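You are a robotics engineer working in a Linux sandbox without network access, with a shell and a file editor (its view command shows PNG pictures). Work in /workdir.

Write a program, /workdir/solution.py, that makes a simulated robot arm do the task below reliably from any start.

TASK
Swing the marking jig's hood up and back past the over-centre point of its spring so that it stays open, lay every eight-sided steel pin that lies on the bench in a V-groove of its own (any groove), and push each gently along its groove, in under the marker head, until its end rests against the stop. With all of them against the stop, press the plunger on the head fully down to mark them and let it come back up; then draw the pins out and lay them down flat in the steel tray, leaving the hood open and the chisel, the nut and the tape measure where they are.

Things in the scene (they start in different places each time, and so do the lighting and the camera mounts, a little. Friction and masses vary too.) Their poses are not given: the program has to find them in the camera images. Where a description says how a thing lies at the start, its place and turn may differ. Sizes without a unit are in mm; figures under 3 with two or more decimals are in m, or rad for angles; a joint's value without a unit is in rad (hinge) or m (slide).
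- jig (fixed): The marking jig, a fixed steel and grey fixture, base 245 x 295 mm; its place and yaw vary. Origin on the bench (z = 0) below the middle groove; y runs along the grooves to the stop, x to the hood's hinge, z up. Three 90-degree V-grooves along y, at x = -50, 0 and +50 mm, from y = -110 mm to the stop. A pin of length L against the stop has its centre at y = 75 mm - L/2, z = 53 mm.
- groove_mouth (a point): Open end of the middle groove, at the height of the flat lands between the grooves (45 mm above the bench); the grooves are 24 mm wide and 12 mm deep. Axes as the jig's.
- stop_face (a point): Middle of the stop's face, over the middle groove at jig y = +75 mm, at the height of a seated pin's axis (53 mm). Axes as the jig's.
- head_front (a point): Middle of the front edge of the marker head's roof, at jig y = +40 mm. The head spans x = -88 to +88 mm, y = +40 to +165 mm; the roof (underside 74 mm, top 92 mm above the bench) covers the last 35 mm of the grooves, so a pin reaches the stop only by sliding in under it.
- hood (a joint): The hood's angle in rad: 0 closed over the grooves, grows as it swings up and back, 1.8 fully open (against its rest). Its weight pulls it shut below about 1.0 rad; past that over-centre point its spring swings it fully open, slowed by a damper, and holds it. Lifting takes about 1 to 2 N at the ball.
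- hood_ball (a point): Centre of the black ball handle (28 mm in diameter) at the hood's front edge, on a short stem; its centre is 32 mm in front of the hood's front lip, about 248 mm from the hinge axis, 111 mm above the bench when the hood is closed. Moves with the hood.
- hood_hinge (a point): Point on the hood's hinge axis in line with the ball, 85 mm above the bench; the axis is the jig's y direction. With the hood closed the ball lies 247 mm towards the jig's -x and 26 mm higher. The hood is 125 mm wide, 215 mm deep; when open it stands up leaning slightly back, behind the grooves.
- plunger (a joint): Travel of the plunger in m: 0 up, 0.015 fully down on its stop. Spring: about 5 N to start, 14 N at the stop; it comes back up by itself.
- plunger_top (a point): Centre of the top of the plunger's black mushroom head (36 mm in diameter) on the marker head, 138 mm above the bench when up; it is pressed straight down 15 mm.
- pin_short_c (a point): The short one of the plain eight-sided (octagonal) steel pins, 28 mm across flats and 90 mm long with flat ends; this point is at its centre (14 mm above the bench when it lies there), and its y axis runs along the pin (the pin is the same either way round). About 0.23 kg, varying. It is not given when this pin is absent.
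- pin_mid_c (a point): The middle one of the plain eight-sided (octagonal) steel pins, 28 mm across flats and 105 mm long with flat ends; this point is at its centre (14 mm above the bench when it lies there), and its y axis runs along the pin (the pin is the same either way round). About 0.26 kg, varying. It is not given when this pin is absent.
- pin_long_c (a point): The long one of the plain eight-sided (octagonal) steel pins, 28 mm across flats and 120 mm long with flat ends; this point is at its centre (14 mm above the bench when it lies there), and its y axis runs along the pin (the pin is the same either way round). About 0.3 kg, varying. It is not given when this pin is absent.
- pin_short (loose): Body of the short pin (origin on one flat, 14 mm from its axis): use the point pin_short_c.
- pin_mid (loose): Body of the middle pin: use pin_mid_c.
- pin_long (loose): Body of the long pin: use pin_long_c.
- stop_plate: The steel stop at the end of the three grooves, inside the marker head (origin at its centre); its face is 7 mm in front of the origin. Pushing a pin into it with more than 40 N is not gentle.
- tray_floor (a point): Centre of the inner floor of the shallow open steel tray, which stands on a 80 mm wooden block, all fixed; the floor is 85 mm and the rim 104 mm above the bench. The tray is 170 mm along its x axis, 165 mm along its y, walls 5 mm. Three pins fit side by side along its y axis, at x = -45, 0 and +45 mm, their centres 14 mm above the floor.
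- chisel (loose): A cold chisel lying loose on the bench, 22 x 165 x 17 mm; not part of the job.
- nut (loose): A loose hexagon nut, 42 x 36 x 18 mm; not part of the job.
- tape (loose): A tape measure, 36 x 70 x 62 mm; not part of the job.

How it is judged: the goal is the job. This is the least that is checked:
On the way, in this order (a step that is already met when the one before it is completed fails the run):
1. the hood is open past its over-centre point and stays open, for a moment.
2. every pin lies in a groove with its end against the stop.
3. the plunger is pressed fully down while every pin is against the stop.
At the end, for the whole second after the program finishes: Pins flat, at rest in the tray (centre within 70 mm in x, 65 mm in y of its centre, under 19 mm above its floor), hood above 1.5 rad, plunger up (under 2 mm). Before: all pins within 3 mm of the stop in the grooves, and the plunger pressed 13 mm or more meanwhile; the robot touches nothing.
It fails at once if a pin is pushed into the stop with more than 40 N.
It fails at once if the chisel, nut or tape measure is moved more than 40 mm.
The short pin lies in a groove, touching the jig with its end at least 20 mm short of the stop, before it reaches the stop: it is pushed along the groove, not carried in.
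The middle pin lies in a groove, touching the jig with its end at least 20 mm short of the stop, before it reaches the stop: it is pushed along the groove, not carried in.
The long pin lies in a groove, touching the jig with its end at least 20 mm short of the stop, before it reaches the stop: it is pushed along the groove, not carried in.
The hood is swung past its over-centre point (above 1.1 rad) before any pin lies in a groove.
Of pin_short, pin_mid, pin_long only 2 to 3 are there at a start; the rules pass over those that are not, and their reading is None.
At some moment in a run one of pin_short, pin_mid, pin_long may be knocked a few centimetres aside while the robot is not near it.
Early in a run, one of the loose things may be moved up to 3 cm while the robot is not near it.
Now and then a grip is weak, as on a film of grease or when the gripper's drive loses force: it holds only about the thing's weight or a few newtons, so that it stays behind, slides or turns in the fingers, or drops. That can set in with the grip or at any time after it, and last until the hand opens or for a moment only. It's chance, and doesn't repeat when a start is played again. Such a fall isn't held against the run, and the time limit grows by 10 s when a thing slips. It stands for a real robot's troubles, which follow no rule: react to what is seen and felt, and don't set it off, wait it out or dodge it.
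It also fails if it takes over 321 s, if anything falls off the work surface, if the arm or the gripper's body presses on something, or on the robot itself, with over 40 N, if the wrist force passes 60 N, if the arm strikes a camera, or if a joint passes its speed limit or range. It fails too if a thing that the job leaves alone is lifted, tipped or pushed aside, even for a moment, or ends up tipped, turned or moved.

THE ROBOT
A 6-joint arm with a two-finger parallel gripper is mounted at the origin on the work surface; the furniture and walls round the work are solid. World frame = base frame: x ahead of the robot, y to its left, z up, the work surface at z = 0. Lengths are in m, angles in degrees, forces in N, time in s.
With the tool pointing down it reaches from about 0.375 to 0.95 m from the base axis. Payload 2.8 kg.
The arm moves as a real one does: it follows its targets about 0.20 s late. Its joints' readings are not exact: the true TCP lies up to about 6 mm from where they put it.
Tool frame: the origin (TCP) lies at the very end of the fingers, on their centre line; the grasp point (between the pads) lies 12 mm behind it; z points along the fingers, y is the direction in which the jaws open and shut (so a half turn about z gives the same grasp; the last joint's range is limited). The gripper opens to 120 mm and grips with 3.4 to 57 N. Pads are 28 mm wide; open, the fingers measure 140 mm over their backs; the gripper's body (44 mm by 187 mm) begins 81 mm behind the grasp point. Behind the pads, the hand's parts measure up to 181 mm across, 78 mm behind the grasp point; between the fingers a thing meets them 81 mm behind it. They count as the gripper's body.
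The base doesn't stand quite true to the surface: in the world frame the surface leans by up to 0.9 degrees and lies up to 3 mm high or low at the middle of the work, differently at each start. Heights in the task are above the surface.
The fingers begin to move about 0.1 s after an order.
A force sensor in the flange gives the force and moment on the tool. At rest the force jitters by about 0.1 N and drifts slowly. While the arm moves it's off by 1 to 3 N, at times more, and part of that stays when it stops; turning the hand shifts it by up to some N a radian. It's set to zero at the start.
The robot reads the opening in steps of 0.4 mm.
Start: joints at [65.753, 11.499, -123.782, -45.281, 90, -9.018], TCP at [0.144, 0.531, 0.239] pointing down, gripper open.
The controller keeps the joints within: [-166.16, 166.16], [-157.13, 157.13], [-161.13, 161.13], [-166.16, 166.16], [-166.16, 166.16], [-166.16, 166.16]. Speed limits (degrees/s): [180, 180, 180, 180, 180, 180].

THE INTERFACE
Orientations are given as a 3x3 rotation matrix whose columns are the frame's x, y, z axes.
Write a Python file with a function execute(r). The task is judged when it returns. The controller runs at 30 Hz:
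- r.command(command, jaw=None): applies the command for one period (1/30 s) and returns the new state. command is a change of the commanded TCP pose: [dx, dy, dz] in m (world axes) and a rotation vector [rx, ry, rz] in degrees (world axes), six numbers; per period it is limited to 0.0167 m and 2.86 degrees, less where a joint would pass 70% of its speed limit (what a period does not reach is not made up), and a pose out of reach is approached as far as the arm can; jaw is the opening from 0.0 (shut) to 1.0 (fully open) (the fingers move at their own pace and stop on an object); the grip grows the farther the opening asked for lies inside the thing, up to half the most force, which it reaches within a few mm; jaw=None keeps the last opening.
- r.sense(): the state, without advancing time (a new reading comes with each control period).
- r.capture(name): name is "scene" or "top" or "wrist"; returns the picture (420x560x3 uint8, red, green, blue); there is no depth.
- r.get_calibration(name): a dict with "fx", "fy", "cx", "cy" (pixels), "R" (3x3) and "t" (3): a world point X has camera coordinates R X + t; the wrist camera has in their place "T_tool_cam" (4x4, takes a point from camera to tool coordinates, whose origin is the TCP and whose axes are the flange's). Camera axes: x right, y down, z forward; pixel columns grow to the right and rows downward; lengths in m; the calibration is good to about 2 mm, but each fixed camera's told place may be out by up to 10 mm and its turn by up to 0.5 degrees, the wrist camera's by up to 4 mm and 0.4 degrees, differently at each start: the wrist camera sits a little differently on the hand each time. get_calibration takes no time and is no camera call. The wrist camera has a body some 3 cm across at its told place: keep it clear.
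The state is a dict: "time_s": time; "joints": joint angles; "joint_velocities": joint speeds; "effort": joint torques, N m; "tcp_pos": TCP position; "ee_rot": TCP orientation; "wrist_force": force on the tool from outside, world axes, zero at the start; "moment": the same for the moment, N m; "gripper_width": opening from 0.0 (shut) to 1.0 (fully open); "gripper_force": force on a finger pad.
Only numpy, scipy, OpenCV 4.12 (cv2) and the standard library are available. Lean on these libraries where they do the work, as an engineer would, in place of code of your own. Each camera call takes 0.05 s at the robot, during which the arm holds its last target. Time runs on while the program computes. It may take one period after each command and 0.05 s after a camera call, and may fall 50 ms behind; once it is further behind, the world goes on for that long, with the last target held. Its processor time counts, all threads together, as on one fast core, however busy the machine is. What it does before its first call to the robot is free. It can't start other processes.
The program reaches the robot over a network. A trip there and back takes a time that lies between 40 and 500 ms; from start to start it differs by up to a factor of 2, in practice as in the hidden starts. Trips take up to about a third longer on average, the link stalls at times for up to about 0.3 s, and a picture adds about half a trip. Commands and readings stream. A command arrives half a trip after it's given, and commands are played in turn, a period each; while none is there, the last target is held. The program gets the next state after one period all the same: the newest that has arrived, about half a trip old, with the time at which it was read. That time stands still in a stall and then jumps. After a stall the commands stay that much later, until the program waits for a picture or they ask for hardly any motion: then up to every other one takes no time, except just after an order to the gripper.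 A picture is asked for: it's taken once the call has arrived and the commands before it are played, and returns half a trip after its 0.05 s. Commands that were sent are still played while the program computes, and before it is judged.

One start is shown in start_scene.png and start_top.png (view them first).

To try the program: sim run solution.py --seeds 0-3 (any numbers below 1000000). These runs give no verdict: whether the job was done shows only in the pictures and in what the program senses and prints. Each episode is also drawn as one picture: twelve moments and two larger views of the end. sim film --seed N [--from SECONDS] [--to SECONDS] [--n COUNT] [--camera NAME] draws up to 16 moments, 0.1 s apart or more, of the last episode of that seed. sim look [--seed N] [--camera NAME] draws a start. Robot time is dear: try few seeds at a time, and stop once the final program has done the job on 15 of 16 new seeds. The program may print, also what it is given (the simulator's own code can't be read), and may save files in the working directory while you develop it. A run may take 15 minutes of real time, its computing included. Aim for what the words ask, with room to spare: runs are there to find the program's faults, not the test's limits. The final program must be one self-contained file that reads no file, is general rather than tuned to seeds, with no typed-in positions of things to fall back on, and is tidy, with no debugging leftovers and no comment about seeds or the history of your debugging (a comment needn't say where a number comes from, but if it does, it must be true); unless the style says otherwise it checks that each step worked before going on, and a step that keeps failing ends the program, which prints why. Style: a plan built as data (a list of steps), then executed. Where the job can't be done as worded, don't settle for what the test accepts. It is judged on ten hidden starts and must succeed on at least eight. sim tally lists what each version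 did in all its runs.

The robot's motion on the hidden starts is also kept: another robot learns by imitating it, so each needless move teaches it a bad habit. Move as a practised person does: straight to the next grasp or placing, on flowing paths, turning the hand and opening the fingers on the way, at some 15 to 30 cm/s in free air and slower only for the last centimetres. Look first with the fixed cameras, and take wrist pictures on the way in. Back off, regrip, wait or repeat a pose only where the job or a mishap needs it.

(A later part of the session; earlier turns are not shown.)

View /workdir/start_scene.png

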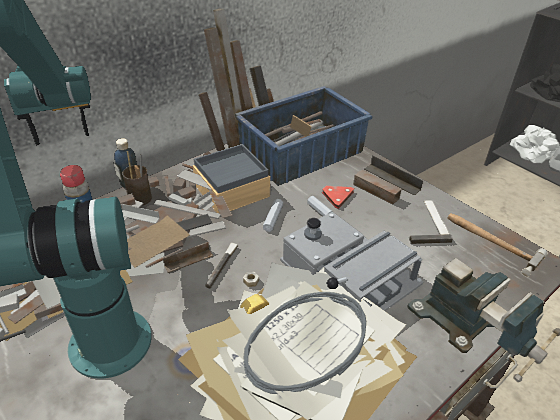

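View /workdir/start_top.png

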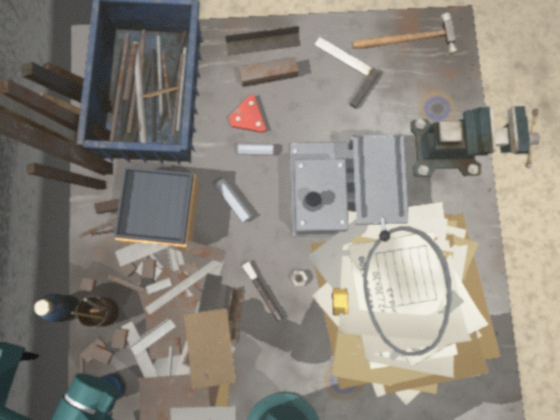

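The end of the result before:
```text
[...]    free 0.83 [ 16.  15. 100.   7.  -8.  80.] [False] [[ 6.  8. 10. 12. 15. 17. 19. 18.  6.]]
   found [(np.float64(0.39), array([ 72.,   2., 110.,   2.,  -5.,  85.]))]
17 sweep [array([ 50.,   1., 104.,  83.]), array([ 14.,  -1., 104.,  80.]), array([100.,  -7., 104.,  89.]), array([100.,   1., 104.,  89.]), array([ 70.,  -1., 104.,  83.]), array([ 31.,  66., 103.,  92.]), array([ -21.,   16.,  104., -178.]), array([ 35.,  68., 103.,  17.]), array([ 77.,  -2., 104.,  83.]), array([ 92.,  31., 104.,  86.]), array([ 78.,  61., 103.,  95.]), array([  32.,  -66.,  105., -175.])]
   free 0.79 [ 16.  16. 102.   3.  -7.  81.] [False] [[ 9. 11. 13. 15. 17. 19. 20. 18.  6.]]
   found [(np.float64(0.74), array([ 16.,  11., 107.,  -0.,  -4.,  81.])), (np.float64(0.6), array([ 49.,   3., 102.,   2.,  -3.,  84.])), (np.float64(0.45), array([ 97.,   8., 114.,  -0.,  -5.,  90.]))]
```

```bash
cd /workdir/dev && cat > e19.py <<'E'
from ed import *
v.block('def find_pins(','def steel_seen','''def along_sight(view, T, heights):
    """T moved along the line of sight, up by each of the heights (mm)."""
    ray = view.eye - T[:3, 3]
    return np.array([pose(ray / ray[2] * height * MM) @ T for height in heights])


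def find_pins(views, centre, radius, lengths, possible, count=4, fallen=False):
    """Sightings of separate bare pins near centre, best first; possible(poses, length) rules poses out.

    A fallen pin may lie tilted, and at another height than centre's.
    """
    shifts = nudges(span(27, 3), pitch=(*span(15, 5), -22, 22, -31, 31, -42, 42) if fallen else (0,))
    rough, fine = [], []
    for view in views:
        options = (chain(along_sight(view, T, span(14, 4) if fallen else span(6, 3)), shifts)
                   for T in sweep(view, centre, radius))
        options = (guesses[possible(guesses, lengths[0])] for guesses in options)
        for guesses, length in product(islice(filter(len, options), count), lengths):
            scores = bare_score(views, length, guesses, 3.0)
            rough.append(Sighting(scores.max(), guesses[scores.argmax()], length))
    for _, T, length in sorted(rough, key=by_score, reverse=True)[:count + 2]:
        T = fit(views, pin_edges(length), T, (4, 4, 3, 5, 4, 3) if fallen else (4, 4, 3, 0.3, 0.5, 3), (3, 1.5))
        nearest = along_sight(views[-1], T, sorted(span(8, 2), key=abs))
        for placed in nearest[possible(nearest, length)][:1]:
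            fine.append(Sighting(bare_score(views, length, T[None], 2.5)[0], placed, length))
    return separate(fine)


''')
v('from itertools import product','from itertools import islice, product')
v('''        hull = cv2.convexHull(np.clip(self.project(points), -4000, 4000).round().astype(np.int32))
        cv2.fillConvexPoly(self.clear, hull, 0)
        cv2.polylines(self.clear, [hull], True, 0, 5)''','''        in_front = points[local(self.camera, points)[:, 2] > 0.02]
        if len(in_front):
            hull = cv2.convexHull(self.project(in_front).round().astype(np.int32))
            cv2.fillConvexPoly(self.clear, hull, 0)
            cv2.polylines(self.clear, [hull], True, 0, 5)''')
v('a convex body with these corners covers','a convex body with these surface points covers')
v('''PIN_AREA = mm((320, -120, -100), (820, 300, 100))''','''# The part of the bench on which pins start, and the wider part over which the hand may hunt for a fallen one.
PIN_AREA = mm((320, -120, -100), (820, 300, 100))
WORK_AREA = mm((300, -330, -100), (900, 330, 200))''')
t('''            return (gaps.min(1) > -0.006) & borne & ~along_groove''','''            centres = poses[:, :3, 3]
            in_reach = (box_distance(WORK_AREA, centres) < 0) | (box_distance(TRAY_BOX, local(self.tray, centres)) < 0.02)
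            return (gaps.min(1) > -0.006) & borne & in_reach & ~along_groove''')
t(''' and np.hypot(*T[:2, 3]) < 0.9]''',']')
t('''        for view in views:
            view.cover(apply(self.tray, box_corners(TRAY_BOX)))
''','''        bodies += [apply(frame, surface_points(box, 0.03))
                   for frame, box in ((self.tray, TRAY_BOX), (self.jig, BASE_BOX), (self.jig, HEAD_BOX))]
''')
t('range(-120, 95, 14)','range(-92, 95, 14)')
t('''    def on_bench(self, T, eye):
        """A pin's pose, moved along the line of sight: the bench tells its height better than one picture does."""
        ray, excess = eye - T[:3, 3], local(self.jig, T[:3, 3])[2] - PIN_RADIUS
        return shifted(T, -0.65 * excess * ray / ray[2])
''','''    def on_bench(self, view, T):
        """A pin's pose, moved along the line of sight: the bench tells its height better than one picture does."""
        return along_sight(view, T, [0.65 * (PIN_RADIUS - local(self.jig, T[:3, 3])[2]) / MM])[0]
''')
t('scene.on_bench(T, view.eye)','scene.on_bench(view, T)')
t('''for pin in pins if pin.placed
''','''for pin in pins if pin.known != "held"
''')
E
python3 e19.py; python3 t16.py | grep found; python3 t15.py; python3 t12.py | grep second
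```

```text
   found [(np.float64(0.75), array([ 19.,  14., 105.,  -3.,  -8.,  84.])), (np.float64(0.41), array([ 78., -24., 117.,  -2.,  -2.,  91.]))]
   found [(np.float64(0.62), array([ 50.,   3., 106.,   1.,  -8.,  84.])), (np.float64(0.44), array([100.,  -8., 102.,  -1.,  10.,  88.]))]
   found [(np.float64(0.72), array([ 17.,  12., 108.,   4.,  -4.,  81.])), (np.float64(0.39), array([ 72.,   2., 110.,   2.,  -5.,  85.]))]
   found [(np.float64(0.74), array([ 16.,  11., 107.,  -0.,  -4.,  81.])), (np.float64(0.6), array([ 49.,   3., 102.,   2.,  -3.,  84.])), (np.float64(0.45), array([ 97.,   8., 114.,  -0.,  -5.,  90.]))]
14 0.75 [ 19.  19. 105. -11.] False 0.30s
16 0.27 [49.  0. 99.  0.] True 0.35s | 0.72 [-44.   1.  99.   0.] True 0.54s
17 0.74 [ 32.  13. 110. -10.] False 0.48s | 0.71 [-44.   1.  99.   0.] True 0.55s
18 0.61 [ 34.  15. 106.  -8.] False 0.47s | 0.85 [-49.   0. 101.   0.] True 0.20s | 0.91 [ -6.   1. 101.   0.] True 0.11s
19 0.56 [ 34.  11. 106.  -4.] False 0.32s | 0.81 [-49.  -0. 100.  -0.] True 0.21s | 0.86 [ -6.   1. 100.   0.] True 0.10s
21 0.70 [ 33.   6. 106.  -9.] False 0.34s | 0.91 [-49.  -0. 101.   1.] True 0.20s | 0.92 [ -7.   1. 101.   0.] True 0.11s
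22 0.62 [ 35.  14. 105.  -8.] False 0.28s | 0.91 [-48.  -1. 100.  -0.] True 0.14s | 0.87 [ -5.   0. 100.   0.] True 0.09s
24 0.69 [ 33.  14. 105.  -7.] False 0.31s | 0.78 [-49.   1. 101.   0.] True 0.20s | 0.84 [ -6.   2. 100.   0.] True 0.10s
25 0.32 [ 41.  -0. 100.   0.] True 0.28s | 0.81 [-48.  -1. 100.   0.] True 0.14s | 0.84 [ -5.  -0. 101.   0.] True 0.09s
27 0.68 [ 33.   5. 106.  -9.] False 0.30s | 0.90 [-49.  -0. 101.   1.] True 0.21s | 0.92 [ -7.   1. 101.   0.] True 0.10s
[(np.float64(0.61), array([ 33.,  16., 104.,  -2.,  -9.,  91.]))]
  grasp (array([ 28.,  -0.,  -3., -15.,   0., 180.]), np.float64(0.038))
[(np.float64(0.66), array([ 35.,  14., 107.,  -0.,  -6.,  90.]))]
  grasp (array([  0.,  -0.,  -3., -15.,   0., 180.]), np.float64(0.038))
[(np.float64(0.66), array([ 34.,  13., 107.,   1.,  -5.,  90.]))]
  grasp (array([ -0.,   0.,  -3., -15.,   0., 180.]), np.float64(0.038))
6 0.49 [362. 222.  13.  79.] 0.09 0.27    second: 0.00
2 0.53 [378. 206.  13.  93.] 0.09 0.68    second: 0.00
7 0.38 [358. 223.  15. 141.] 0.09 0.39    second: 0.00
14 0.67 [434. 157.   9. 171.] 0.09 0.30    second: 0.00
1 0.54 [388. 170.  13.  25.] 0.09 0.49    second: 0.00
13 0.00 [321. 266.  11.  -4.] 0.09 0.05    second: 0.00
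10 0.00 [325.  86.  13.   6.] 0.09 0.04    second: 0.00
24 0.52 [410. 160.  11.  10.] 0.105 0.33    second: 0.00
22 0.00 [333.  91.  14.   2.] 0.09 0.05    second: 0.00
5 0.27 [332. 176.  17. 160.] 0.09 0.31    second: 0.29
```

```bash
cd /workdir/dev && sed -n '/^# -* what is known/,$p' p2_task.py | head -330
```

```bash
cd /workdir/dev && sed -n '/^# -* the steps/,$p' p2_task.py; awk 'length>120{print FILENAME": "FNR": "length}' p1_vision.py p2_task.py
```

```text
# ---------------------------------------------------------------- what is known of the scene

FIRM_GRIP, LIGHT_GRIP = mm(23, 27)  # a light grip lets the ball turn and give in the pads
NARROW = 38 * MM  # leaves room round a pin between its neighbours
TIP_BELOW_AXIS = 5 * MM
PAD_HALF_WIDTH = 14 * MM
# Scores from which a sighting counts: of a covered pin, of one in a groove, and of a bare one.
GLIMPSED, IN_GROOVE = 0.32, 0.42
LIKELY, SEEN, SURE = 0.54, 0.62, 0.72


@dataclass(eq=False)
class Pin:
    pose: np.ndarray
    length: float = PIN_LENGTHS[1]
    known: str = "roughly"  # or "exactly", "as left" (not seen since), "covered" (by the scrap), "held", "lost"
    seen_whole: bool = False  # whether a picture has shown its length
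    measured: bool = False  # whether the stop has confirmed its length
    hidden: bool = False  # whether it has so far only been glimpsed under the scrap
    unloaded: bool = False  # whether it has been laid in the tray
    groove: float = None  # the x of the groove it is meant for
    misses: list = field(default_factory=list)  # the grasps that have failed to get hold of it
    view: View = None  # the picture that showed it last
    grip: np.ndarray = None  # its pose in the tool frame while it is held

    @property
    def box(self):
        return np.outer((-1, 1), (self.length / 2, PIN_RADIUS, PIN_RADIUS))

    @property
    def placed(self):
        return self.known not in ("held", "lost")

    @property
    def corners(self):
        return apply(self.pose, np.vstack([PIN_CORNERS + end for end in axis_points(self.length)[[0, -1]]]))

    def untried(self, sightings):
        """Separate sightings, best first, marked down where the fingers have already missed it."""
        return separate(s._replace(score=s.score - 0.15 * sum(distance(s.pose, T) < 0.02 for T in self.misses))
                        for s in sightings)

    def hand_for(self, place):
        """The hand's pose that brings the held pin to place, as level as the hand can make it."""
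        tilt = np.degrees(np.arcsin(self.grip[2, 0]))
        pitch = np.clip(tilt, -35, 35) if abs(tilt) > 3 else 0
        return place @ FACE_DOWN @ pose(rotation=turn("y", pitch)) @ pose(-self.grip[:3, 3] * (1, 0, 1))


def axis_points(length):
    return np.outer(np.linspace(-0.5, 0.5, 9), (length, 0, 0))


def surface_points(box, spacing):
    axes = [np.linspace(a, b, int(np.ceil((b - a) / spacing)) + 1) for a, b in np.transpose(box)]
    points = np.array(list(product(*axes)))
    return points[box_distance(box, points) > -1e-6]


FINGER_POINTS = Edges([rectangle(-14, 14, 0, 10, z) for z in range(0, -81, -16)] + [rectangle(-14, 14, 21, 31, -81)], 0.007).points
BODY_POINTS = np.vstack([Edges([rectangle(-22, 22, -94, 94, -90)], 0.005).points, box_corners(mm((-22, -94, -90), (22, 94, -125))),
                         Edges([line((0, -94, -90), (0, 94, -90)), rectangle(-22, 22, -94, 94, -160)], 0.02).points,
                         surface_points(mm((58, -45, -182), (98, -5, -142)), 0.02)])


def hand_points(opening):
    """Points on and between the fingers, on the body and on the camera (tool frame); for one opening or many."""
    half = np.multiply.outer(opening, (0, 0.5, 0))[..., None, :]
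    finger = np.concatenate([FINGER_POINTS + half, mm((-14, 0, 0), (14, 0, 0)) + 0.45 * half], -2)
    body = np.broadcast_to(BODY_POINTS, (*finger.shape[:-2], *BODY_POINTS.shape))
    return np.concatenate([finger, finger * (1, -1, 1), body], -2)


def grasp_options():
    """Ways to grip a pin, easiest first: rows of (cost, along, aside, lean, pitch, turned end for end).

    With the hand aside of the pin the fingers open wider, and slide the pin to their middle as they close.
    """
    options = np.stack(np.meshgrid(span(44, 4), span(42, 6), span(15, 5), (-30, -15, 0, 15, 30), (0, 1)), -1).reshape(-1, 5)
    along, aside, lean, pitch, turned = abs(options.T)
    cost = along + 0.5 * aside + 0.02 * along * aside + 1.5 * lean + 1.5 * pitch + 12 * turned
    return np.c_[cost, options][np.argsort(cost, kind="stable")]


GRASP_OPTIONS = grasp_options()


class Scene:
    """The poses of the jig, the tray and the pins, and room for the hand among them."""

    def __init__(self, top):
        (self.jig, self.tray, self.crate), matches = zip(find_jig(top), find_tray(top), find_crate(top))
        if min(matches) < 0.45:
            raise Mishap("the top camera does not show the jig, the tray and the crate")
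        self.jig_from_above = self.jig  # in the top camera's own, slightly wrong, frame
        self.hood = 0.0
        self.pins = [Pin(T) for T in find_plain_pins(top, self.on_free_bench)]
        tints = [top.blueness.take(top.pixel(top.project(apply(pin.pose, axis_points(0.07))))).max() for pin in self.pins]
        self.tint = max(np.mean(tints), 0.045) if tints else 0.06  # how blue the pins look in this light
        self.pins.sort(key=lambda pin: -box_distance(CRATE_BOX, local(self.crate, pin.pose[:3, 3])))

    def on_free_bench(self, points):
        return ((box_distance(PIN_AREA, points) < 0) & (box_distance(BASE_BOX, local(self.jig, points)) > 0.008)
                & (box_distance(TRAY_BOX, local(self.tray, points)) > 0.008))

    def on_bench(self, view, T):
        """A pin's pose, moved along the line of sight: the bench tells its height better than one picture does."""
        return along_sight(view, T, [0.65 * (PIN_RADIUS - local(self.jig, T[:3, 3])[2]) / MM])[0]

    def scrap_corner(self):
        """The corner of the pins' area that the scrap overhangs."""
        return self.at_height(PIN_AREA[0] + mm(65, 305, 0), PIN_RADIUS)

    def covered_pin(self, views, pin, lengths):
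        """The best sighting under the scrap of a pin that is none of the others."""
        bodies = [apply(other.pose, box_corners(other.box * (1.15, 1.3, 1.3))) for other in self.others(pin)]
        bodies += [apply(frame, surface_points(box, 0.03))
                   for frame, box in ((self.tray, TRAY_BOX), (self.jig, BASE_BOX), (self.jig, HEAD_BOX))]
        views = [view.without(bodies) for view in views]
        guesses = pose(self.scrap_corner(), self.jig[:3, :3]) @ nudges(range(-70, 140, 14), range(-92, 95, 14),
                                                                       yaw=range(0, 180, 20))
        return find_covered_pin(views, guesses[self.on_free_bench(guesses[:, :3, 3])], lengths, self.tint)

    def stray_pins(self, top, pin):
        """The places where the top picture shows a pin that none of the others accounts for."""
        poses = [self.jig @ np.linalg.inv(self.jig_from_above) @ T for T in find_plain_pins(top, lambda point: True)]
        return [T[:3, 3] for T in poses if all(distance(T, other.pose) > 0.025 for other in self.others(pin))
                and self.resting(pin)(T[None], pin.length)[0]][:2]

    def at_height(self, point, height):
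        """The place at a height above the bench, over or under point."""
        return point + UP * (height - local(self.jig, point)[2])

    def solids(self, pins=()):
        hood = hood_pose(self.jig, self.hood)
        return ([(self.jig, box) for box in (BASE_BOX, BLOCK_BOX, ROOF_BOX, *HEAD_WALLS, PLUNGER_BOX, HINGE_BOX)]
                + [(hood, box) for box in HOOD_BOXES] + [(self.tray, box) for box in TRAY_SOLIDS]
                + [(self.crate, CRATE_BOX)] + [(pin.pose, pin.box * (1, *shape)) for pin in pins if pin.known != "held"
                                               for shape in ((1, 0.55), (0.55, 1))])

    def gaps(self, poses, points, pins=()):
        """For each pose, the distance of each point that it carries from the nearest solid."""
        cloud = points.reshape(-1, 3)
        world, extent = apply_each(poses, points), apply_each(poses, box_corners((cloud.min(0), cloud.max(0))))
        gaps = np.full(world.shape[:2], 0.03)
        for T, (low, high) in self.solids(pins):
            corners = local(T, extent)
            near = ((corners.max(1) > low - 0.03) & (corners.min(1) < high + 0.03)).all(1)
            if near.any():
                gaps[near] = np.minimum(gaps[near], box_distance((low, high), local(T, world[near])))
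        return gaps

    def room(self, poses, points, pins=()):
        return self.gaps(poses, points, pins).min(1)

    def raised(self, T, opening, margin=0.015):
        """T, lifted as far as it takes for the hand to have room."""
        poses = nudges(z=range(0, 150, 5)) @ T
        return poses[np.argmax(np.minimum(self.room(poses, hand_points(opening)), margin))]

    def route(self, start, goal, opening, held=None):
        """Waypoints on the shortest of a few simple ways from start to goal that leave room."""
        points = hand_points(opening)
        if held:
            points = np.vstack([points, apply(held.grip, surface_points(held.box, 0.03))])
        margin = min(0.02, self.room(np.array([start, goal]), points).min() - 0.002)
        line = between(start, goal, np.linspace(0, 1, 21))
        heights = local(self.jig, line[:, :3, 3])[:, 2]
        options = np.array(list(product((0, 3, 6, 10), (11, 14, 17, 20), (0, 0.13, 0.17, 0.22, 0.3), range(4))))
        knots = options[:, :2].astype(int)
        swerves = mm((0, 0, 0), (-50, 0, 0), (0, 70, 0), (0, 160, 0)) @ self.jig[:3, :3].T
        offsets = np.maximum(options[:, 2:3] - heights[knots], 0)[..., None] * UP + swerves[options[:, 3:].astype(int)]
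        corners = np.concatenate([np.tile(start[:3, 3], (len(options), 1, 1)), line[knots][..., :3, 3] + offsets,
                                  np.tile(goal[:3, 3], (len(options), 1, 1))], 1)
        lengths = np.linalg.norm(np.diff(corners, axis=1), axis=2).sum(1)
        for margin, i in product((margin, margin / 3), np.unique(lengths.round(5), return_index=True)[1]):
            way = [*map(shifted, line[knots[i]], offsets[i]), goal]
            legs = (between(a, b, np.linspace(0, 1, int(distance(a, b) / 0.025) + 3)) for a, b in zip([start, *way], way))
            if all(self.room(leg, points).min() >= margin for leg in legs):
                return [Waypoint(T) for T in way]
        raise Mishap("there is no clear way for the hand")

    def others(self, pin):
        return [other for other in self.pins if other is not pin]

    def resting(self, pin):
        """A test of the poses in which pin could lie: clear of other things, and borne at both halves.

        Poses along a groove are left to find_pins_in_grooves, since an empty groove looks much like a pin.
        """
        def possible(poses, length):
            axis = axis_points(length)
            x, y, z = local(self.jig, apply_each(poses, axis)).transpose(2, 0, 1)
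            gaps = np.minimum(self.gaps(poses, axis, self.others(pin)) - PIN_RADIUS, (z - PIN_RADIUS) / 2)
            along_groove = (abs(x[..., None] - GROOVES).max(1).min(1) < 0.011) & (y[:, 4] < ROOF_Y) & (z[:, 4] < 0.09)
            borne = np.maximum(gaps[:, :4].min(1), gaps[:, 5:].min(1)) < 0.005
            centres = poses[:, :3, 3]
            in_reach = (box_distance(WORK_AREA, centres) < 0) | (box_distance(TRAY_BOX, local(self.tray, centres)) < 0.02)
            return (gaps.min(1) > -0.006) & borne & in_reach & ~along_groove
        return possible

    def free_grooves(self, pin):
        return [x for x in GROOVES if all(self.groove_of(other) != x for other in self.others(pin))]

    def groove_of(self, pin):
        """The x of the groove in which the pin lies, or None."""
        x, y, z = local(self.jig, pin.pose[:3, 3])
        groove = GROOVES[abs(GROOVES - x).argmin()]
        aligned = abs(pin.pose[:3, 0] @ self.jig[:3, 1]) > 0.99
        return groove if aligned and abs(groove - x) < 0.006 and abs(z - SEATED_Z) < 0.01 and abs(y) < 0.11 else None

    def at_stop(self, pin):
        end = local(self.jig, pin.pose[:3, 3])[1] + pin.length / 2
        return pin.known == "exactly" and pin.measured and self.groove_of(pin) is not None and end > STOP_Y - 0.005

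    def in_tray(self, pin):
        """Whether the pin is known to lie flat between the tray's walls."""
        ends = local(self.tray, apply(pin.pose, axis_points(pin.length)[[0, -1]])) - (0, 0, TRAY_FLOOR_Z + PIN_RADIUS)
        return (pin.known == "exactly" and abs(ends[:, :2]).max() < 0.082
                and abs(ends[:, 2].mean()) < 0.006 and np.ptp(ends[:, 2]) < 0.012)

    def only(self, view, pin):
        """The view without the other pins, and without the grooves' mouths, which look like pins' ends."""
        return view.without([apply(self.jig, box_corners(MOUTH_BOX)),
                             *(other.corners for other in self.others(pin) if other.placed)])

    def sight_again(self, view, pin):
        """A sighting of a pin where it was left or, if that is clearly better, where a knock has put it."""
        view, length, groove = self.only(view, pin), pin.length, self.groove_of(pin)
        near, spread = pin.pose @ nudges(span(6, 2), span(4, 2)), (3, 2, 2, 0.3, 1, 2)

        def round_about(height):
            return find_pins([view], self.at_height(pin.pose[:3, 3], height), 0.07, [length], self.resting(pin), 3, True)

        if groove is None:
            here = best_sighting([view], length, near, spread, bare_score)
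            moved = round_about(TRAY_RIM_Z) if here.score < SURE else []
        else:
            here = best_sighting([view.without([apply(self.jig, box_corners(ROOF_BOX))])], length, near, spread)
            moved = find_pins_in_grooves(view, self.jig, self.free_grooves(pin), [length]) if here.score < SEEN else []
            if here.score < GLIMPSED:
                moved += [s for height in mm(64, 98) for s in round_about(height) if s.score > SEEN]
        return max([here, *(s for s in moved if s.score > max(LIKELY, here.score + 0.15))], key=by_score)

    def follow_in_tray(self, view, pin):
        score, T, _ = self.sight_again(view, pin)
        if score < LIKELY - 0.1:
            pin.known = "lost"
        elif distance(T, pin.pose) > 0.008:
            pin.pose = T

    def place_in_tray(self, pin, opening):
        """The first place, side by side with the others, that has room for pin and fingers; and whether one has."""
        yaw = min((-180, -90, 0, 90), key=lambda a: abs(heading(self.tray) + a - heading(self.jig) + 90))
        across = (*((45, -45, 0) if len(self.pins) > 2 else (28, -28)), *span(60, 4))
        places = self.tray @ pose(rotation=turn("z", yaw)) @ nudges(y=across, z=[(TRAY_FLOOR_Z + PIN_RADIUS) / MM])
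        outline = surface_points(pin.box * (1, 1, 0), 0.01)
        room = self.room(places, outline, self.others(pin))
        both = np.minimum(room, self.room(places @ pin.hand_for(np.eye(4)), hand_points(opening), self.others(pin)))
        roomy = both.max() > 0.001
        return places[np.argmax(both > 0.001) if roomy else room.argmax()], roomy

    def facing(self, pin, hand):
        """The pin's pose, turned end for end if that saves the wrist some turning on the way to a groove."""
        groove = heading(self.jig) - 90
        return min(pin.pose @ nudges(yaw=(0, 180)),
                   key=lambda T: abs(wrist_joint(T) - wrist_joint(hand)) + 1.5 * abs((heading(T) - groove + 180) % 360 - 180)
                   + 1000 * (abs(wrist_joint(T)) > 155))

    def plan_grasp(self, pin, hand):
        """The hand's pose and opening for the easiest grip that has room, also above it; None if there is none."""
        facing, on_bench = self.facing(pin, hand), local(self.jig, pin.pose[:3, 3])[2] < 0.022
        gap = 0.022 if pin.known == "covered" else 0.007 if on_bench else 0.0035 if pin.unloaded else 0.005
        view = pin.view if on_bench and pin.known == "exactly" else None
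        _, along, aside, lean, pitch, turned = GRASP_OPTIONS.T
        allowed = (abs(along) * MM < pin.length / 2 - 0.012) & ((turned == 0) | (abs(wrist_joint(facing)) > 25))
        wanted = 7 * MM
        if self.groove_of(pin) is not None:
            front = local(self.jig, apply(facing, np.outer(along, (MM, 0, 0))))[:, 1] + PAD_HALF_WIDTH
            allowed &= (aside == 0) & (lean == 0) & (pitch == 0) & (turned == 0) & (front < ROOF_Y - 9 * MM)
            wanted = 0
        flanks = (axis_points(pin.length)[:, None] + mm((0, -14, -6), (0, 14, -6))).reshape(-1, 3)
        best = np.inf, None
        for batch in np.split(GRASP_OPTIONS[allowed][:4000], [1, 20, *range(100, 4000, 150)]):
            if not len(batch) or batch[0, 0] > best[0]:
                break
            cost, along, aside, lean, pitch, turned = batch.T
            opening = np.minimum(2 * (abs(aside) * MM + PIN_RADIUS + gap), FULL_OPENING)
            poses = np.tile(np.eye(4), (len(batch), 1, 1))
            poses[:, :3, :3] = turn("zyx", np.c_[180 * turned, pitch, lean]) @ FACE_DOWN[:3, :3]
            lowest_corner = abs(poses[:, 2, 0]) * PAD_HALF_WIDTH + abs(poses[:, 2, 1]) * (opening / 2 + 0.01)
            depth = np.minimum(TIP_BELOW_AXIS, PIN_RADIUS - 0.003 - lowest_corner)
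            poses[:, :3, 3] = np.c_[along * MM, aside * MM, -depth]
            too_high = depth < 0.003
            poses = facing @ poses
            room = self.room(poses, hand_points(opening), self.others(pin))
            slid = self.room(facing @ nudges(y=aside), flanks, self.others(pin))
            cost = cost + np.where((room < 0) | too_high | (aside != 0) & (slid < 0.003), np.inf,
                                   8 * np.maximum(wanted - room, 0) / MM)
            for miss in pin.misses:
                cost += 30 * (abs(local(miss, poses[:, :3, 3])[:, 0]) < 0.022) * (distance(miss, facing) < 0.06)
            if view:
                cost += 80 * np.maximum(clutter(view, poses, opening, facing) - 0.15, 0)
            for i in np.argsort(cost):
                if cost[i] >= best[0]:
                    break
                if self.room(nudges(z=(80, 160)) @ poses[i], hand_points(opening[i])).min() > 0:
                    best = cost[i], (poses[i], opening[i])
        return best[1]

    def standoff(self, grasp, opening):
        """A sideways shift that keeps the hand well off the crate's rim on the way down to a grasp and up again."""
        points = local(self.crate, apply(grasp, hand_points(opening)))
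        gaps = box_distance(CRATE_BOX, points)
        nearest = points[gaps.argmin()]
        away = self.crate[:3, :2] @ (nearest - np.clip(nearest, *CRATE_BOX))[:2]
        return away / (np.linalg.norm(away) + 1e-9) * max(0.016 - gaps.min(), 0)


def clutter(view, poses, openings, pin_pose):
    """For each pose, how much of the ground that a finger lands on or sweeps is not bare bench."""
    across = np.outer(openings / 2 + 0.014, np.linspace(0, 1, 24))
    strip = (across[:, :, None, None] * (0, 1, 0) + mm(*product(span(16, 8), [0], [-4]))).reshape(len(poses), -1, 3)
    widths = []
    for side in (1, -1):
        ground = apply_each(poses, strip * (1, side, 1))
        pixel = view.pixel(view.project(ground))
        counted = abs(local(pin_pose, ground)[..., 1]) > PIN_RADIUS + 0.008
        odd = view.not_bench.take(pixel) * view.clear.take(pixel)
        widths.append((odd * counted).mean(1) * across[:, -1])
```

```text
# ---------------------------------------------------------------- the steps

class Job:
    """The steps of the job. Each raises Mishap if it did not have its effect."""

    def __init__(self, robot):
        self.arm = Arm(robot)
        self.scene = Scene(self.arm.look_from_above())
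        self.departure = []  # waypoints that take the hand clear of where it is; the next move begins with them

    def travel(self, goal, opening=None, held=None, then=()):
        """Leaves the last place, crosses to goal and runs on through the waypoints in then."""
        start = self.departure[-1].pose if self.departure else self.arm.target
        widest = max(opening or 0, self.arm.opening)
        if widest > self.arm.opening and self.scene.room(start[None], hand_points(widest))[0] < 0.008:
            way = [*self.scene.route(start, goal, self.arm.opening), Waypoint(goal, opening=opening)]
        else:
            way = self.scene.route(start, goal, widest, held)
            way[0] = way[0]._replace(opening=opening)
        waypoints, self.departure = [*self.departure, *way, *then], []
        self.arm.follow(waypoints, holding=held is not None)

    def leave_upwards(self, height, first=()):
        start = first[-1].pose if first else self.arm.target
        top = max(self.scene.at_height(start[:3, 3], height)[2], start[2, 3] + 0.005)
        self.departure = [*first, Waypoint(shifted(start, UP * (top - start[2, 3])), 0.18)]

    def recover(self):
        """After a mishap: lets go of nothing that is still held, and plans to leave upwards."""
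        arm = self.arm
        arm.wait(0.4)
        for pin in self.scene.pins:
            if pin.known == "held":
                pin.pose = arm.hand @ pin.grip
                if not arm.holding:
                    pin.known = "lost"
        if not any(pin.known == "held" for pin in self.scene.pins) and 20 * MM < arm.opening < NARROW - MM:
            arm.set_opening(NARROW, lambda: arm.opening > NARROW - 3 * MM)
        if not self.departure:
            self.leave_upwards(0.15)

    # ---- the hood

    def survey_jig(self):
        """Refines the jig on the way to the ball, and with it all that the top camera found."""
        scene = self.scene
        self.travel(hand_at(scene.jig, mm(-70, 0, 200)), 52 * MM)
        guesses = scene.jig @ nudges(span(24, 3), span(24, 3), (-8, -3, 2))
        jig, match = align(self.arm.look(), SHUT_JIG, guesses, (5, 5, 5, 0.5, 0.5, 1.5))
        if match < 0.5:
            raise Mishap("the wrist camera does not show the jig")
        correction = jig @ np.linalg.inv(scene.jig)
        scene.jig, scene.tray, scene.crate = jig, correction @ scene.tray, correction @ scene.crate
        for pin in scene.pins:
            pin.pose = correction @ pin.pose

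    def open_hood(self):
        """Grips the ball, swings it along its arc past the over-centre point and lets the spring take over."""
        arm, scene = self.arm, self.scene
        if self.departure:
            arm.wait(1.0)
            scene.hood = hood_angle(arm.look(), scene.jig)
            if scene.hood > 1.5:
                return
        scene.hood = 0.0
        arc = [hand_at(scene.jig, local(scene.jig, apply(hood_pose(scene.jig, a), BALL)) - mm(0, 0, 12))
               for a in np.linspace(0, 1.25, 15)]
        self.travel(shifted(arc[0], 0.05 * UP), 52 * MM, then=[Waypoint(arc[0], 0.1)])
        arm.settle(4 * MM)
        self.close_fingers(LIGHT_GRIP, 5)
        arm.follow([Waypoint(T, 0.15) for T in arc[1:]], holding=True, force_limit=35)
        arm.wait(0.1)
        arm.set_opening(52 * MM, lambda: arm.opening > 48 * MM)
        arm.wait(0.1)
        scene.hood = HOOD_OPEN
        if hood_angle(arm.look(), scene.jig) < 1.2:
            raise Mishap("the hood did not swing open")

    # ---- finding pins

    def look_under_scrap(self):
        """Takes two low, slanting pictures of the corner of the bench that the scrap overhangs."""
        scene, views = self.scene, []
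        for yaw in (-40, -12):
            view_pose = hand_at(pose(scene.scrap_corner(), turn("z", yaw)), mm(102, -25, 92), pitch=-50)
            self.travel(scene.raised(view_pose, 0.08), 0.08)
            views.append(self.arm.look())
        return views

    def find_covered_pins(self):
        """Adds the pins that the top camera could not see. They are taken first, while the view is fresh."""
        scene, views = self.scene, self.look_under_scrap()
        while len(scene.pins) < 3:
            score, T, length = scene.covered_pin(views, None, PIN_LENGTHS)
            if score < (GLIMPSED if len(scene.pins) == 2 else GLIMPSED / 2):
                break
            scene.pins.insert(0, Pin(T, length, "covered", hidden=True))
        if len(scene.pins) < 2:
            raise Mishap("fewer than two pins can be seen")

    def lengths_for(self, pin):
        if pin.measured:
            return [pin.length]
        return [length for length in PIN_LENGTHS if not any(p.measured and p.length == length for p in self.scene.others(pin))]

    def seen_lengths(self, pin):
        return [pin.length] if pin.seen_whole else self.lengths_for(pin)

    def search(self, pin):
        """Looks for a pin that has fallen or been moved: round its last place first, then farther and farther off."""
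        scene, last = self.scene, pin.pose
        if not pin.hidden and self.look_round(pin, last[:3, 3]):
            return
        scrap = scene.scrap_corner()
        places = [scrap, scene.tray[:3, 3], *apply(scene.jig, mm((0, 280, 0), (0, 0, 0), (-150, 170, 0), (200, 150, 0)))]
        places.sort(key=lambda place: np.linalg.norm((place - last[:3, 3])[:2]))
        for place in [scrap] if pin.hidden else scene.stray_pins(self.arm.look_from_above(), pin) + places:
            if self.look_low(pin) if place is scrap else self.look_round(pin, place):
                return
        pin.pose = last
        if pin.grip is None and len(scene.pins) > 2:
            scene.pins.remove(pin)
            raise Mishap("no pin is to be found there, so it is taken for a false sighting")
        raise Mishap("the pin cannot be found")

    def look_low(self, pin):
        """Looks for a pin under the scrap; tells whether it was found."""
        sighting = self.scene.covered_pin(self.look_under_scrap(), pin, self.seen_lengths(pin))
        score, T, length = pin.untried([sighting])[0]
        if score > (GLIMPSED / 2 if pin.hidden else GLIMPSED):
            pin.pose, pin.length, pin.known = T, length, "covered"
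        return pin.known == "covered"

    def look_round(self, pin, place):
        """Looks for a pin within a hand's length of a place, at any height; tells whether it was found."""
        scene, lengths = self.scene, self.seen_lengths(pin)
        x, y, _ = local(scene.jig, place)
        yaw = -90 if y < ROOF_Y else np.clip(heading(self.arm.target) - heading(scene.jig), -110, 20)
        self.travel(scene.raised(hand_at(scene.jig, (x, y, 0.2), yaw) @ pose(mm(-30, 25, 0)), 0.11), 0.11)
        view = scene.only(self.arm.look(), pin)
        sightings = find_pins_in_grooves(view, scene.jig, scene.free_grooves(pin), lengths) if y < 0.15 else []
        for height in mm(18, 62, 105, 40, 84):
            if all(sighting.score < SURE for sighting in sightings):
                sightings += find_pins([view], scene.at_height(place, height), 0.17, lengths, scene.resting(pin), fallen=True)
        for score, pin.pose, pin.length in pin.untried(sightings)[:3]:
            if score > IN_GROOVE if scene.groove_of(pin) is not None else score > LIKELY and self.look_closely(pin, view):
                pin.known = "exactly"
                return True
        return False

    def look_closely(self, pin, *earlier):
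        """Looks at a pin from above its grasp, since it may have been knocked; tells whether it is there."""
        scene, centre, lengths = self.scene, pin.pose[:3, 3], self.seen_lengths(pin)
        grasp, opening = scene.plan_grasp(pin, self.arm.target) or (scene.facing(pin, self.arm.target), 0)
        level = pose(centre - grasp[:3, 1] * local(grasp, centre)[1], turn("z", heading(grasp)))
        opening = max(opening, 52 * MM)
        self.travel(scene.raised(hand_at(level, mm(-25, 0, 105)), opening, 0.01), opening)
        pin.view = view = self.arm.look()
        if box_distance(CRATE_BOX, local(scene.crate, centre)) < 0.11:
            crate, match = align(view, CRATE, scene.crate @ nudges(span(4, 2), span(8, 2)), (2, 3, 1, 0.1, 0.1, 0.5))
            if match > 0.4:
                scene.crate = crate
        propped = bool(earlier) and scene.room(pin.pose[None], axis_points(pin.length), scene.others(pin))[0] < 0.022
        centre = centre if propped else scene.at_height(centre, PIN_RADIUS)
        for radius in [0.02] if earlier else [0.02, 0.1]:
            sightings = find_pins([*earlier, view], centre, radius, lengths, scene.resting(pin), 3, propped)
            if sightings and sightings[0].score > (LIKELY if earlier else SEEN):
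                _, T, pin.length = sightings[0]
                pin.pose, pin.known, pin.seen_whole = T if propped else scene.on_bench(view, T), "exactly", True
                return True
        return False

    # ---- handling pins

    def close_fingers(self, opening, force):
        """Closes on a thing; if the grip feels weak, lets go and closes once more."""
        arm = self.arm
        for _ in range(2):
            firm = arm.set_opening(opening, lambda: arm.state["gripper_force"] > force or arm.opening < 25 * MM)
            if not 25 * MM < arm.opening < 33 * MM:
                raise Mishap("the fingers did not close on it")
            if firm:
                return
            arm.set_opening(NARROW, lambda: arm.opening > NARROW - 2 * MM)
        raise Mishap("the grip is too weak")

    def check_groove(self, pin, view):
        """Follows a pin that has been knocked since it was left in its groove. One out of sight counts as there."""
        scene, left = self.scene, pin.pose
        score, moved, _ = scene.sight_again(view, pin)
        if score > LIKELY and distance(moved, left) > 0.01:
            pin.pose = moved
            if scene.groove_of(pin) is None:
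                if not self.look_closely(pin, view):
                    pin.pose = left
            else:  # the edge of the hand's shadow can pass for a pin's end, but it moves with the hand
                pin.pose = left
                self.travel(shifted(self.arm.target, scene.jig[:3, :3] @ mm(0, -30, 0)))
                if distance(scene.sight_again(self.arm.look(), pin).pose, moved) < 0.005:
                    pin.pose = moved
        pin.known = "exactly"

    def locate(self, pin):
        """Makes sure of a pin's place, on the way to it."""
        if pin.known == "lost":
            self.search(pin)
        elif pin.known == "as left":
            self.travel(hand_at(self.scene.jig, (pin.groove, ROOF_Y - 0.005, 0.155), -90), NARROW)
            self.check_groove(pin, self.arm.look())
        elif pin.known == "roughly" and not self.look_closely(pin):
            pin.known = "lost"
            raise Mishap("the pin is not where it was")

    def take(self, pin):
        """Grips a pin wherever it lies; one that is under the marker head is to be drawn out first."""
        arm, scene = self.arm, self.scene
        if pin.known == "held":
            return
        choice = scene.plan_grasp(pin, arm.target)
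        if choice is None:
            pin.known = "lost"
            raise Mishap("there is no room for the fingers beside the pin")
        grasp, opening = choice
        on_block = box_distance(BLOCK_BOX, local(scene.jig, pin.pose[:3, 3])) < 0.02
        height = local(scene.jig, pin.pose[:3, 3])[2]
        pin.known, pin.view = "lost", None
        pin.misses.append(grasp)
        standoff = shifted(grasp, scene.standoff(grasp, opening))
        descent = [Waypoint(shifted(standoff, 0.038 * UP), 0.15), Waypoint(shifted(grasp, 0.022 * UP), 0.08),
                   Waypoint(grasp, 0.06)]
        above = shifted(standoff, (0.09 if on_block else 0.07) * UP)
        self.travel(scene.raised(above, opening, 0.004), opening, then=descent)
        arm.settle()
        self.close_fingers(FIRM_GRIP, 15)
        pin.misses.clear()
        centre = pin.pose[:3, 3] - grasp[:3, 1] * local(grasp, pin.pose[:3, 3])[1]
        axis = pin.pose[:3, 0] @ grasp[:3, :3]
        tilt = np.degrees(np.arctan(-axis[2] / axis[0]))
        pin.grip = pose(local(grasp, centre), turn("y", tilt)) @ FACE_DOWN
        pin.known, pin.hidden = "held", False
        under_roof = local(scene.jig, centre)[1] + pin.length / 2 - ROOF_Y + 0.012
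        if on_block and under_roof > 0:
            first = Waypoint(shifted(grasp, scene.jig[:3, :3] @ (0, -under_roof, 0.0015)), 0.08)
        else:
            first = Waypoint(shifted(standoff, 0.025 * UP), 0.15)
        self.leave_upwards(max(0.09, height + 0.055), [first])

    def look_at_held(self, pin):
        """A picture with the pin in hand: updates how it sits in the fingers, and masks it out."""
        view = self.arm.look()
        self.arm.check_hold()
        hand = self.arm.hand
        pads = hand @ pose((0, 0, -TIP_BELOW_AXIS)) @ FACE_DOWN
        pin.pose = find_held_pin(view, pads, hand @ pin.grip, pin.length)
        pin.grip = np.linalg.inv(hand) @ pin.pose
        view.cover(pin.corners)
        return view

    def lay(self, pin, place, floor, opening, wary=False):
        """Lowers the held pin to place by feel and lets go; floor is the level the fingertips could touch.

        A wary hand feels its way from the height of another pin's top.
        """
        arm, up = self.arm, self.scene.jig[:3, 2]
        goal = pin.hand_for(place)
        tips = local(place, apply(goal, mm((-14, 0, 0), (14, 0, 0))))[:, 2].min()
        goal = shifted(goal, up * max(floor - tips, 0))
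        hanging = abs((goal @ pin.grip)[:3, 0] @ up) * pin.length / 2
        last, speed = mm(30, 8) if wary else mm(3, 4)
        zero = arm.force
        arm.follow([Waypoint(shifted(goal, up * (0.035 + hanging)), 0.17),
                    Waypoint(shifted(goal, up * (last + hanging)), 0.07),
                    Waypoint(shifted(goal, up * last), 0.025)], holding=True)
        contact = arm.feel(-up, speed, last + 0.011, 4.5, zero)
        arm.check_hold()
        arm.set_opening(opening, lambda: arm.opening > opening - 2 * MM)
        pin.pose, pin.known = place, "exactly"
        if contact is None or (contact - goal[:3, 3]) @ up > 0.006:
            pin.known = "lost"
            raise Mishap("the pin did not come to rest where it should")

    def longest(self, pin):
        return max(self.seen_lengths(pin))

    def place_in_groove(self, pin):
        """Where to lay the held pin: with it and the hand just clear of the marker head's roof."""
        y = ROOF_Y - (0.011 if pin.seen_whole else 0.018) - self.longest(pin) + pin.length / 2
        places = in_groove(self.scene.jig, pin.groove, y) @ nudges(range(0, 40, 4))
        hands = np.array([shifted(pin.hand_for(place), 0.015 * UP) for place in places])
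        return places[np.argmax(np.minimum(self.scene.room(hands, hand_points(NARROW)), 0.009))]

    def lay_in_groove(self, pin):
        """Lays the pin in a free groove."""
        scene = self.scene
        laid = [other for other in scene.others(pin) if scene.groove_of(other) is not None]
        choice = GROOVES[PIN_LENGTHS.index(self.longest(pin))]
        pin.groove = min(scene.free_grooves(pin), key=lambda x: abs(x - choice))
        self.travel(shifted(pin.hand_for(self.place_in_groove(pin)), 0.085 * UP), held=pin)
        view = self.look_at_held(pin)
        for other in laid:
            view.cover(other.corners)
        jig, match = align(view, OPEN_JIG, scene.jig @ nudges(span(3, 1.5), span(3, 1.5)), (2, 2, 2, 0.2, 0.2, 0.3))
        if match > 0.3:
            for other in laid:
                other.pose = jig @ np.linalg.inv(scene.jig) @ other.pose
            scene.jig = jig
        self.lay(pin, self.place_in_groove(pin), LAND_Z - SEATED_Z, NARROW)

    def push_to_stop(self, pin):
        """Pushes on the pin's tail with the shut fingers until the stop is felt, which also measures the pin."""
        arm, scene = self.arm, self.scene

        def behind(tail_y):
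            return hand_at(scene.jig, (pin.groove, tail_y - PAD_HALF_WIDTH, LAND_Z + 0.005), -90)

        lengths = self.lengths_for(pin)
        longest = self.longest(pin)
        pin.known = "lost"
        tail = behind(local(scene.jig, pin.pose[:3, 3])[1] - pin.length / 2 - 0.008)
        dip = local(tail, apply(arm.target, mm((-14, 0, 0), (14, 0, 0))))[:, 2].max()
        rise = [Waypoint(shifted(arm.target, (dip + 0.002) * UP), 0.04)] if dip > 0.0025 else []
        arm.follow([*rise, Waypoint(tail, 0.12)], blend=0.35)
        if not arm.set_opening(0, lambda: arm.opening < 20 * MM):
            raise Mishap("the pin is not lying where it was laid")
        zero = arm.force
        arm.follow([Waypoint(behind(STOP_Y - longest - 0.004), 0.06)], blend=0.35)
        contact = arm.feel(scene.jig[:3, 1], 11 * MM, longest - min(lengths) + 0.02, 7, zero)
        self.leave_upwards(0.11, [Waypoint(shifted(arm.target, scene.jig[:3, :3] @ mm(0, -7, 3)), 0.05)])
        if contact is None:
            raise Mishap("no stop was felt")
        felt = STOP_Y - local(scene.jig, contact)[1] - PAD_HALF_WIDTH
        length = min(lengths, key=lambda length: abs(length - felt))
        if abs(length - felt) > 0.006:
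            raise Mishap("the pin stopped short of the stop")
        pin.pose, pin.length = in_groove(scene.jig, pin.groove, STOP_Y - length / 2), length
        pin.known, pin.measured = "exactly", True

    def check_grooves(self):
        """A look on the way to the plunger: the pins that were pushed in earlier must still be at the stop."""
        self.travel(hand_at(self.scene.jig, PLUNGER + mm(0, -65, 25), -90))
        view = self.arm.look()
        for pin in self.scene.pins:
            self.check_groove(pin, view)
            if not self.scene.at_stop(pin):
                raise Mishap("a pin is no longer against the stop")

    def mark(self):
        """Presses the plunger until its stop is felt, then lets it rise with the fingertips."""
        arm, jig = self.arm, self.scene.jig
        down, top = -jig[:3, 2], hand_at(jig, PLUNGER, -90)
        self.travel(shifted(top, -0.025 * down), 0, then=[Waypoint(shifted(top, -0.004 * down), 0.06)])
        arm.settle(3 * MM)
        touch = arm.feel(down, 10 * MM, 0.014, 3.5, arm.force)
        if touch is None:
            raise Mishap("the plunger was not felt")
        depth = min((touch - top[:3, 3]) @ down, 0.003)
        arm.follow([Waypoint(shifted(top, (depth + PLUNGER_TRAVEL - 0.0025) * down), 0.025)], force_limit=20, blend=0.25)
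        arm.wait(0.2)
        bottom = arm.feel(down, 2.5 * MM, 0.009, 7, arm.force)
        arm.wait(0.1)
        self.departure = [Waypoint(shifted(top, -0.003 * down), 0.05), Waypoint(shifted(top, -0.022 * down), 0.12)]
        if bottom is None or (bottom - touch) @ down < PLUNGER_TRAVEL - 0.002:
            raise Mishap("the plunger did not go fully down")

    def lay_in_tray(self, pin):
        """Lays the pin beside those that are in the tray already, wherever a knock may have put them."""
        scene, opening = self.scene, 34 * MM
        place, _ = scene.place_in_tray(pin, opening)
        self.travel(shifted(pin.hand_for(place), 0.065 * UP), held=pin)
        view, laid = self.look_at_held(pin), list(filter(scene.in_tray, scene.pins))
        if not laid:
            guesses = scene.tray @ nudges(span(14, 2), span(14, 2), span(4, 2))
            tray, match = align(view, TRAY, guesses, (4, 4, 3, 0.3, 0.3, 1))
            if match < 0.4:
                raise Mishap("the wrist camera does not show the tray")
            scene.tray = tray
        for other in laid:
            scene.follow_in_tray(view, other)
        first_choice, (place, roomy) = place, scene.place_in_tray(pin, opening)
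        if distance(place, first_choice) > 0.02:
            self.travel(shifted(pin.hand_for(place), 0.065 * UP), held=pin)
        for other in scene.others(pin):
            if scene.groove_of(other) is not None:
                other.known = "as left"
        self.lay(pin, place, -PIN_RADIUS, opening, wary=not (roomy and all(map(scene.in_tray, laid))))
        pin.unloaded = True
        self.leave_upwards(0.145)

    def check_tray(self):
        """The pins that have been laid in the tray must still lie flat in it."""
        scene = self.scene
        if not all(scene.in_tray(pin) for pin in scene.pins if pin.unloaded):
            raise Mishap("a pin does not lie flat in the tray")

    def inspect(self):
        """A last look, with the hand lifted clear: every pin flat in the tray, the hood still open."""
        arm, scene = self.arm, self.scene
        last = self.departure[-1].pose if self.departure else arm.target
        self.travel(pose(scene.at_height(scene.tray[:3, 3], 0.2), last[:3, :3]), 0.11)
        view = arm.look()
        for pin in scene.pins:
            scene.follow_in_tray(view, pin)
            pin.unloaded = True
        self.check_tray()
        if hood_angle(arm.look_from_above(), scene.jig_from_above) < 1.5:
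            raise Mishap("the hood is no longer open")


# ---------------------------------------------------------------- the plan

# back: how many steps to go back after a mishap;
# pin: which pin the step is for (it is passed over if there are not that many);
# unless: a test of the pin that makes the step needless.
Step = namedtuple("Step", "action back pin unless", defaults=(0, None, None))
ATTEMPTS = 5


def steps_for(pin, actions, unless):
    return [Step(action, back, pin, unless) for back, action in enumerate(actions)]


def build_plan(pins_in_sight):
    opening = [Step(Job.survey_jig), Step(Job.open_hood)]
    if pins_in_sight < 3:
        opening.append(Step(Job.find_covered_pins))
    loading, unloading = [], []
    for pin in range(3):
        loading += steps_for(pin, [Job.locate, Job.take, Job.lay_in_groove, Job.push_to_stop], Scene.at_stop)
        unloading += steps_for(pin, [Job.locate, Job.take, Job.lay_in_tray], Scene.in_tray)
        unloading.append(Step(Job.check_tray, back=len(unloading)))
    return [*opening, *loading, Step(Job.check_grooves, back=len(loading)), Step(Job.mark),
            *unloading, Step(Job.inspect, back=len(unloading))]


def execute(r):
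    try:
        job = Job(r)
    except Mishap as mishap:
        print(f"Stopped before moving: {mishap}.")
        return
    pins = job.scene.pins
    plan, failures, at = build_plan(len(pins)), Counter(), 0
    while at < len(plan):
        action, back, pin, unless = plan[at]
        try:
            if pin is None:
                action(job)
            elif pin < len(pins) and not unless(job.scene, pins[pin]):
                action(job, pins[pin])
            at += 1
        except Mishap as mishap:
            failures[at] += 1
            print(f"{action.__name__}{'' if pin is None else f' (pin {pin + 1})'}: {mishap}.")
            if failures[at] == ATTEMPTS:
                print(f"Stopped: this step failed {ATTEMPTS} times.")
                return
            job.recover()
            at -= back
    print(f"Done: {len(pins)} pins marked and laid in the tray.")
p1_vision.py: 169: 121
p1_vision.py: 343: 130
p1_vision.py: 467: 121
p1_vision.py: 555: 126
p1_vision.py: 604: 127
p2_task.py: 230: 131
p2_task.py: 231: 131
p2_task.py: 249: 124
p2_task.py: 268: 122
p2_task.py: 348: 122
p2_task.py: 368: 122
p2_task.py: 403: 121
p2_task.py: 437: 125
p2_task.py: 607: 127
p2_task.py: 618: 121
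p2_task.py: 647: 126
p2_task.py: 649: 122
p2_task.py: 860: 121
```

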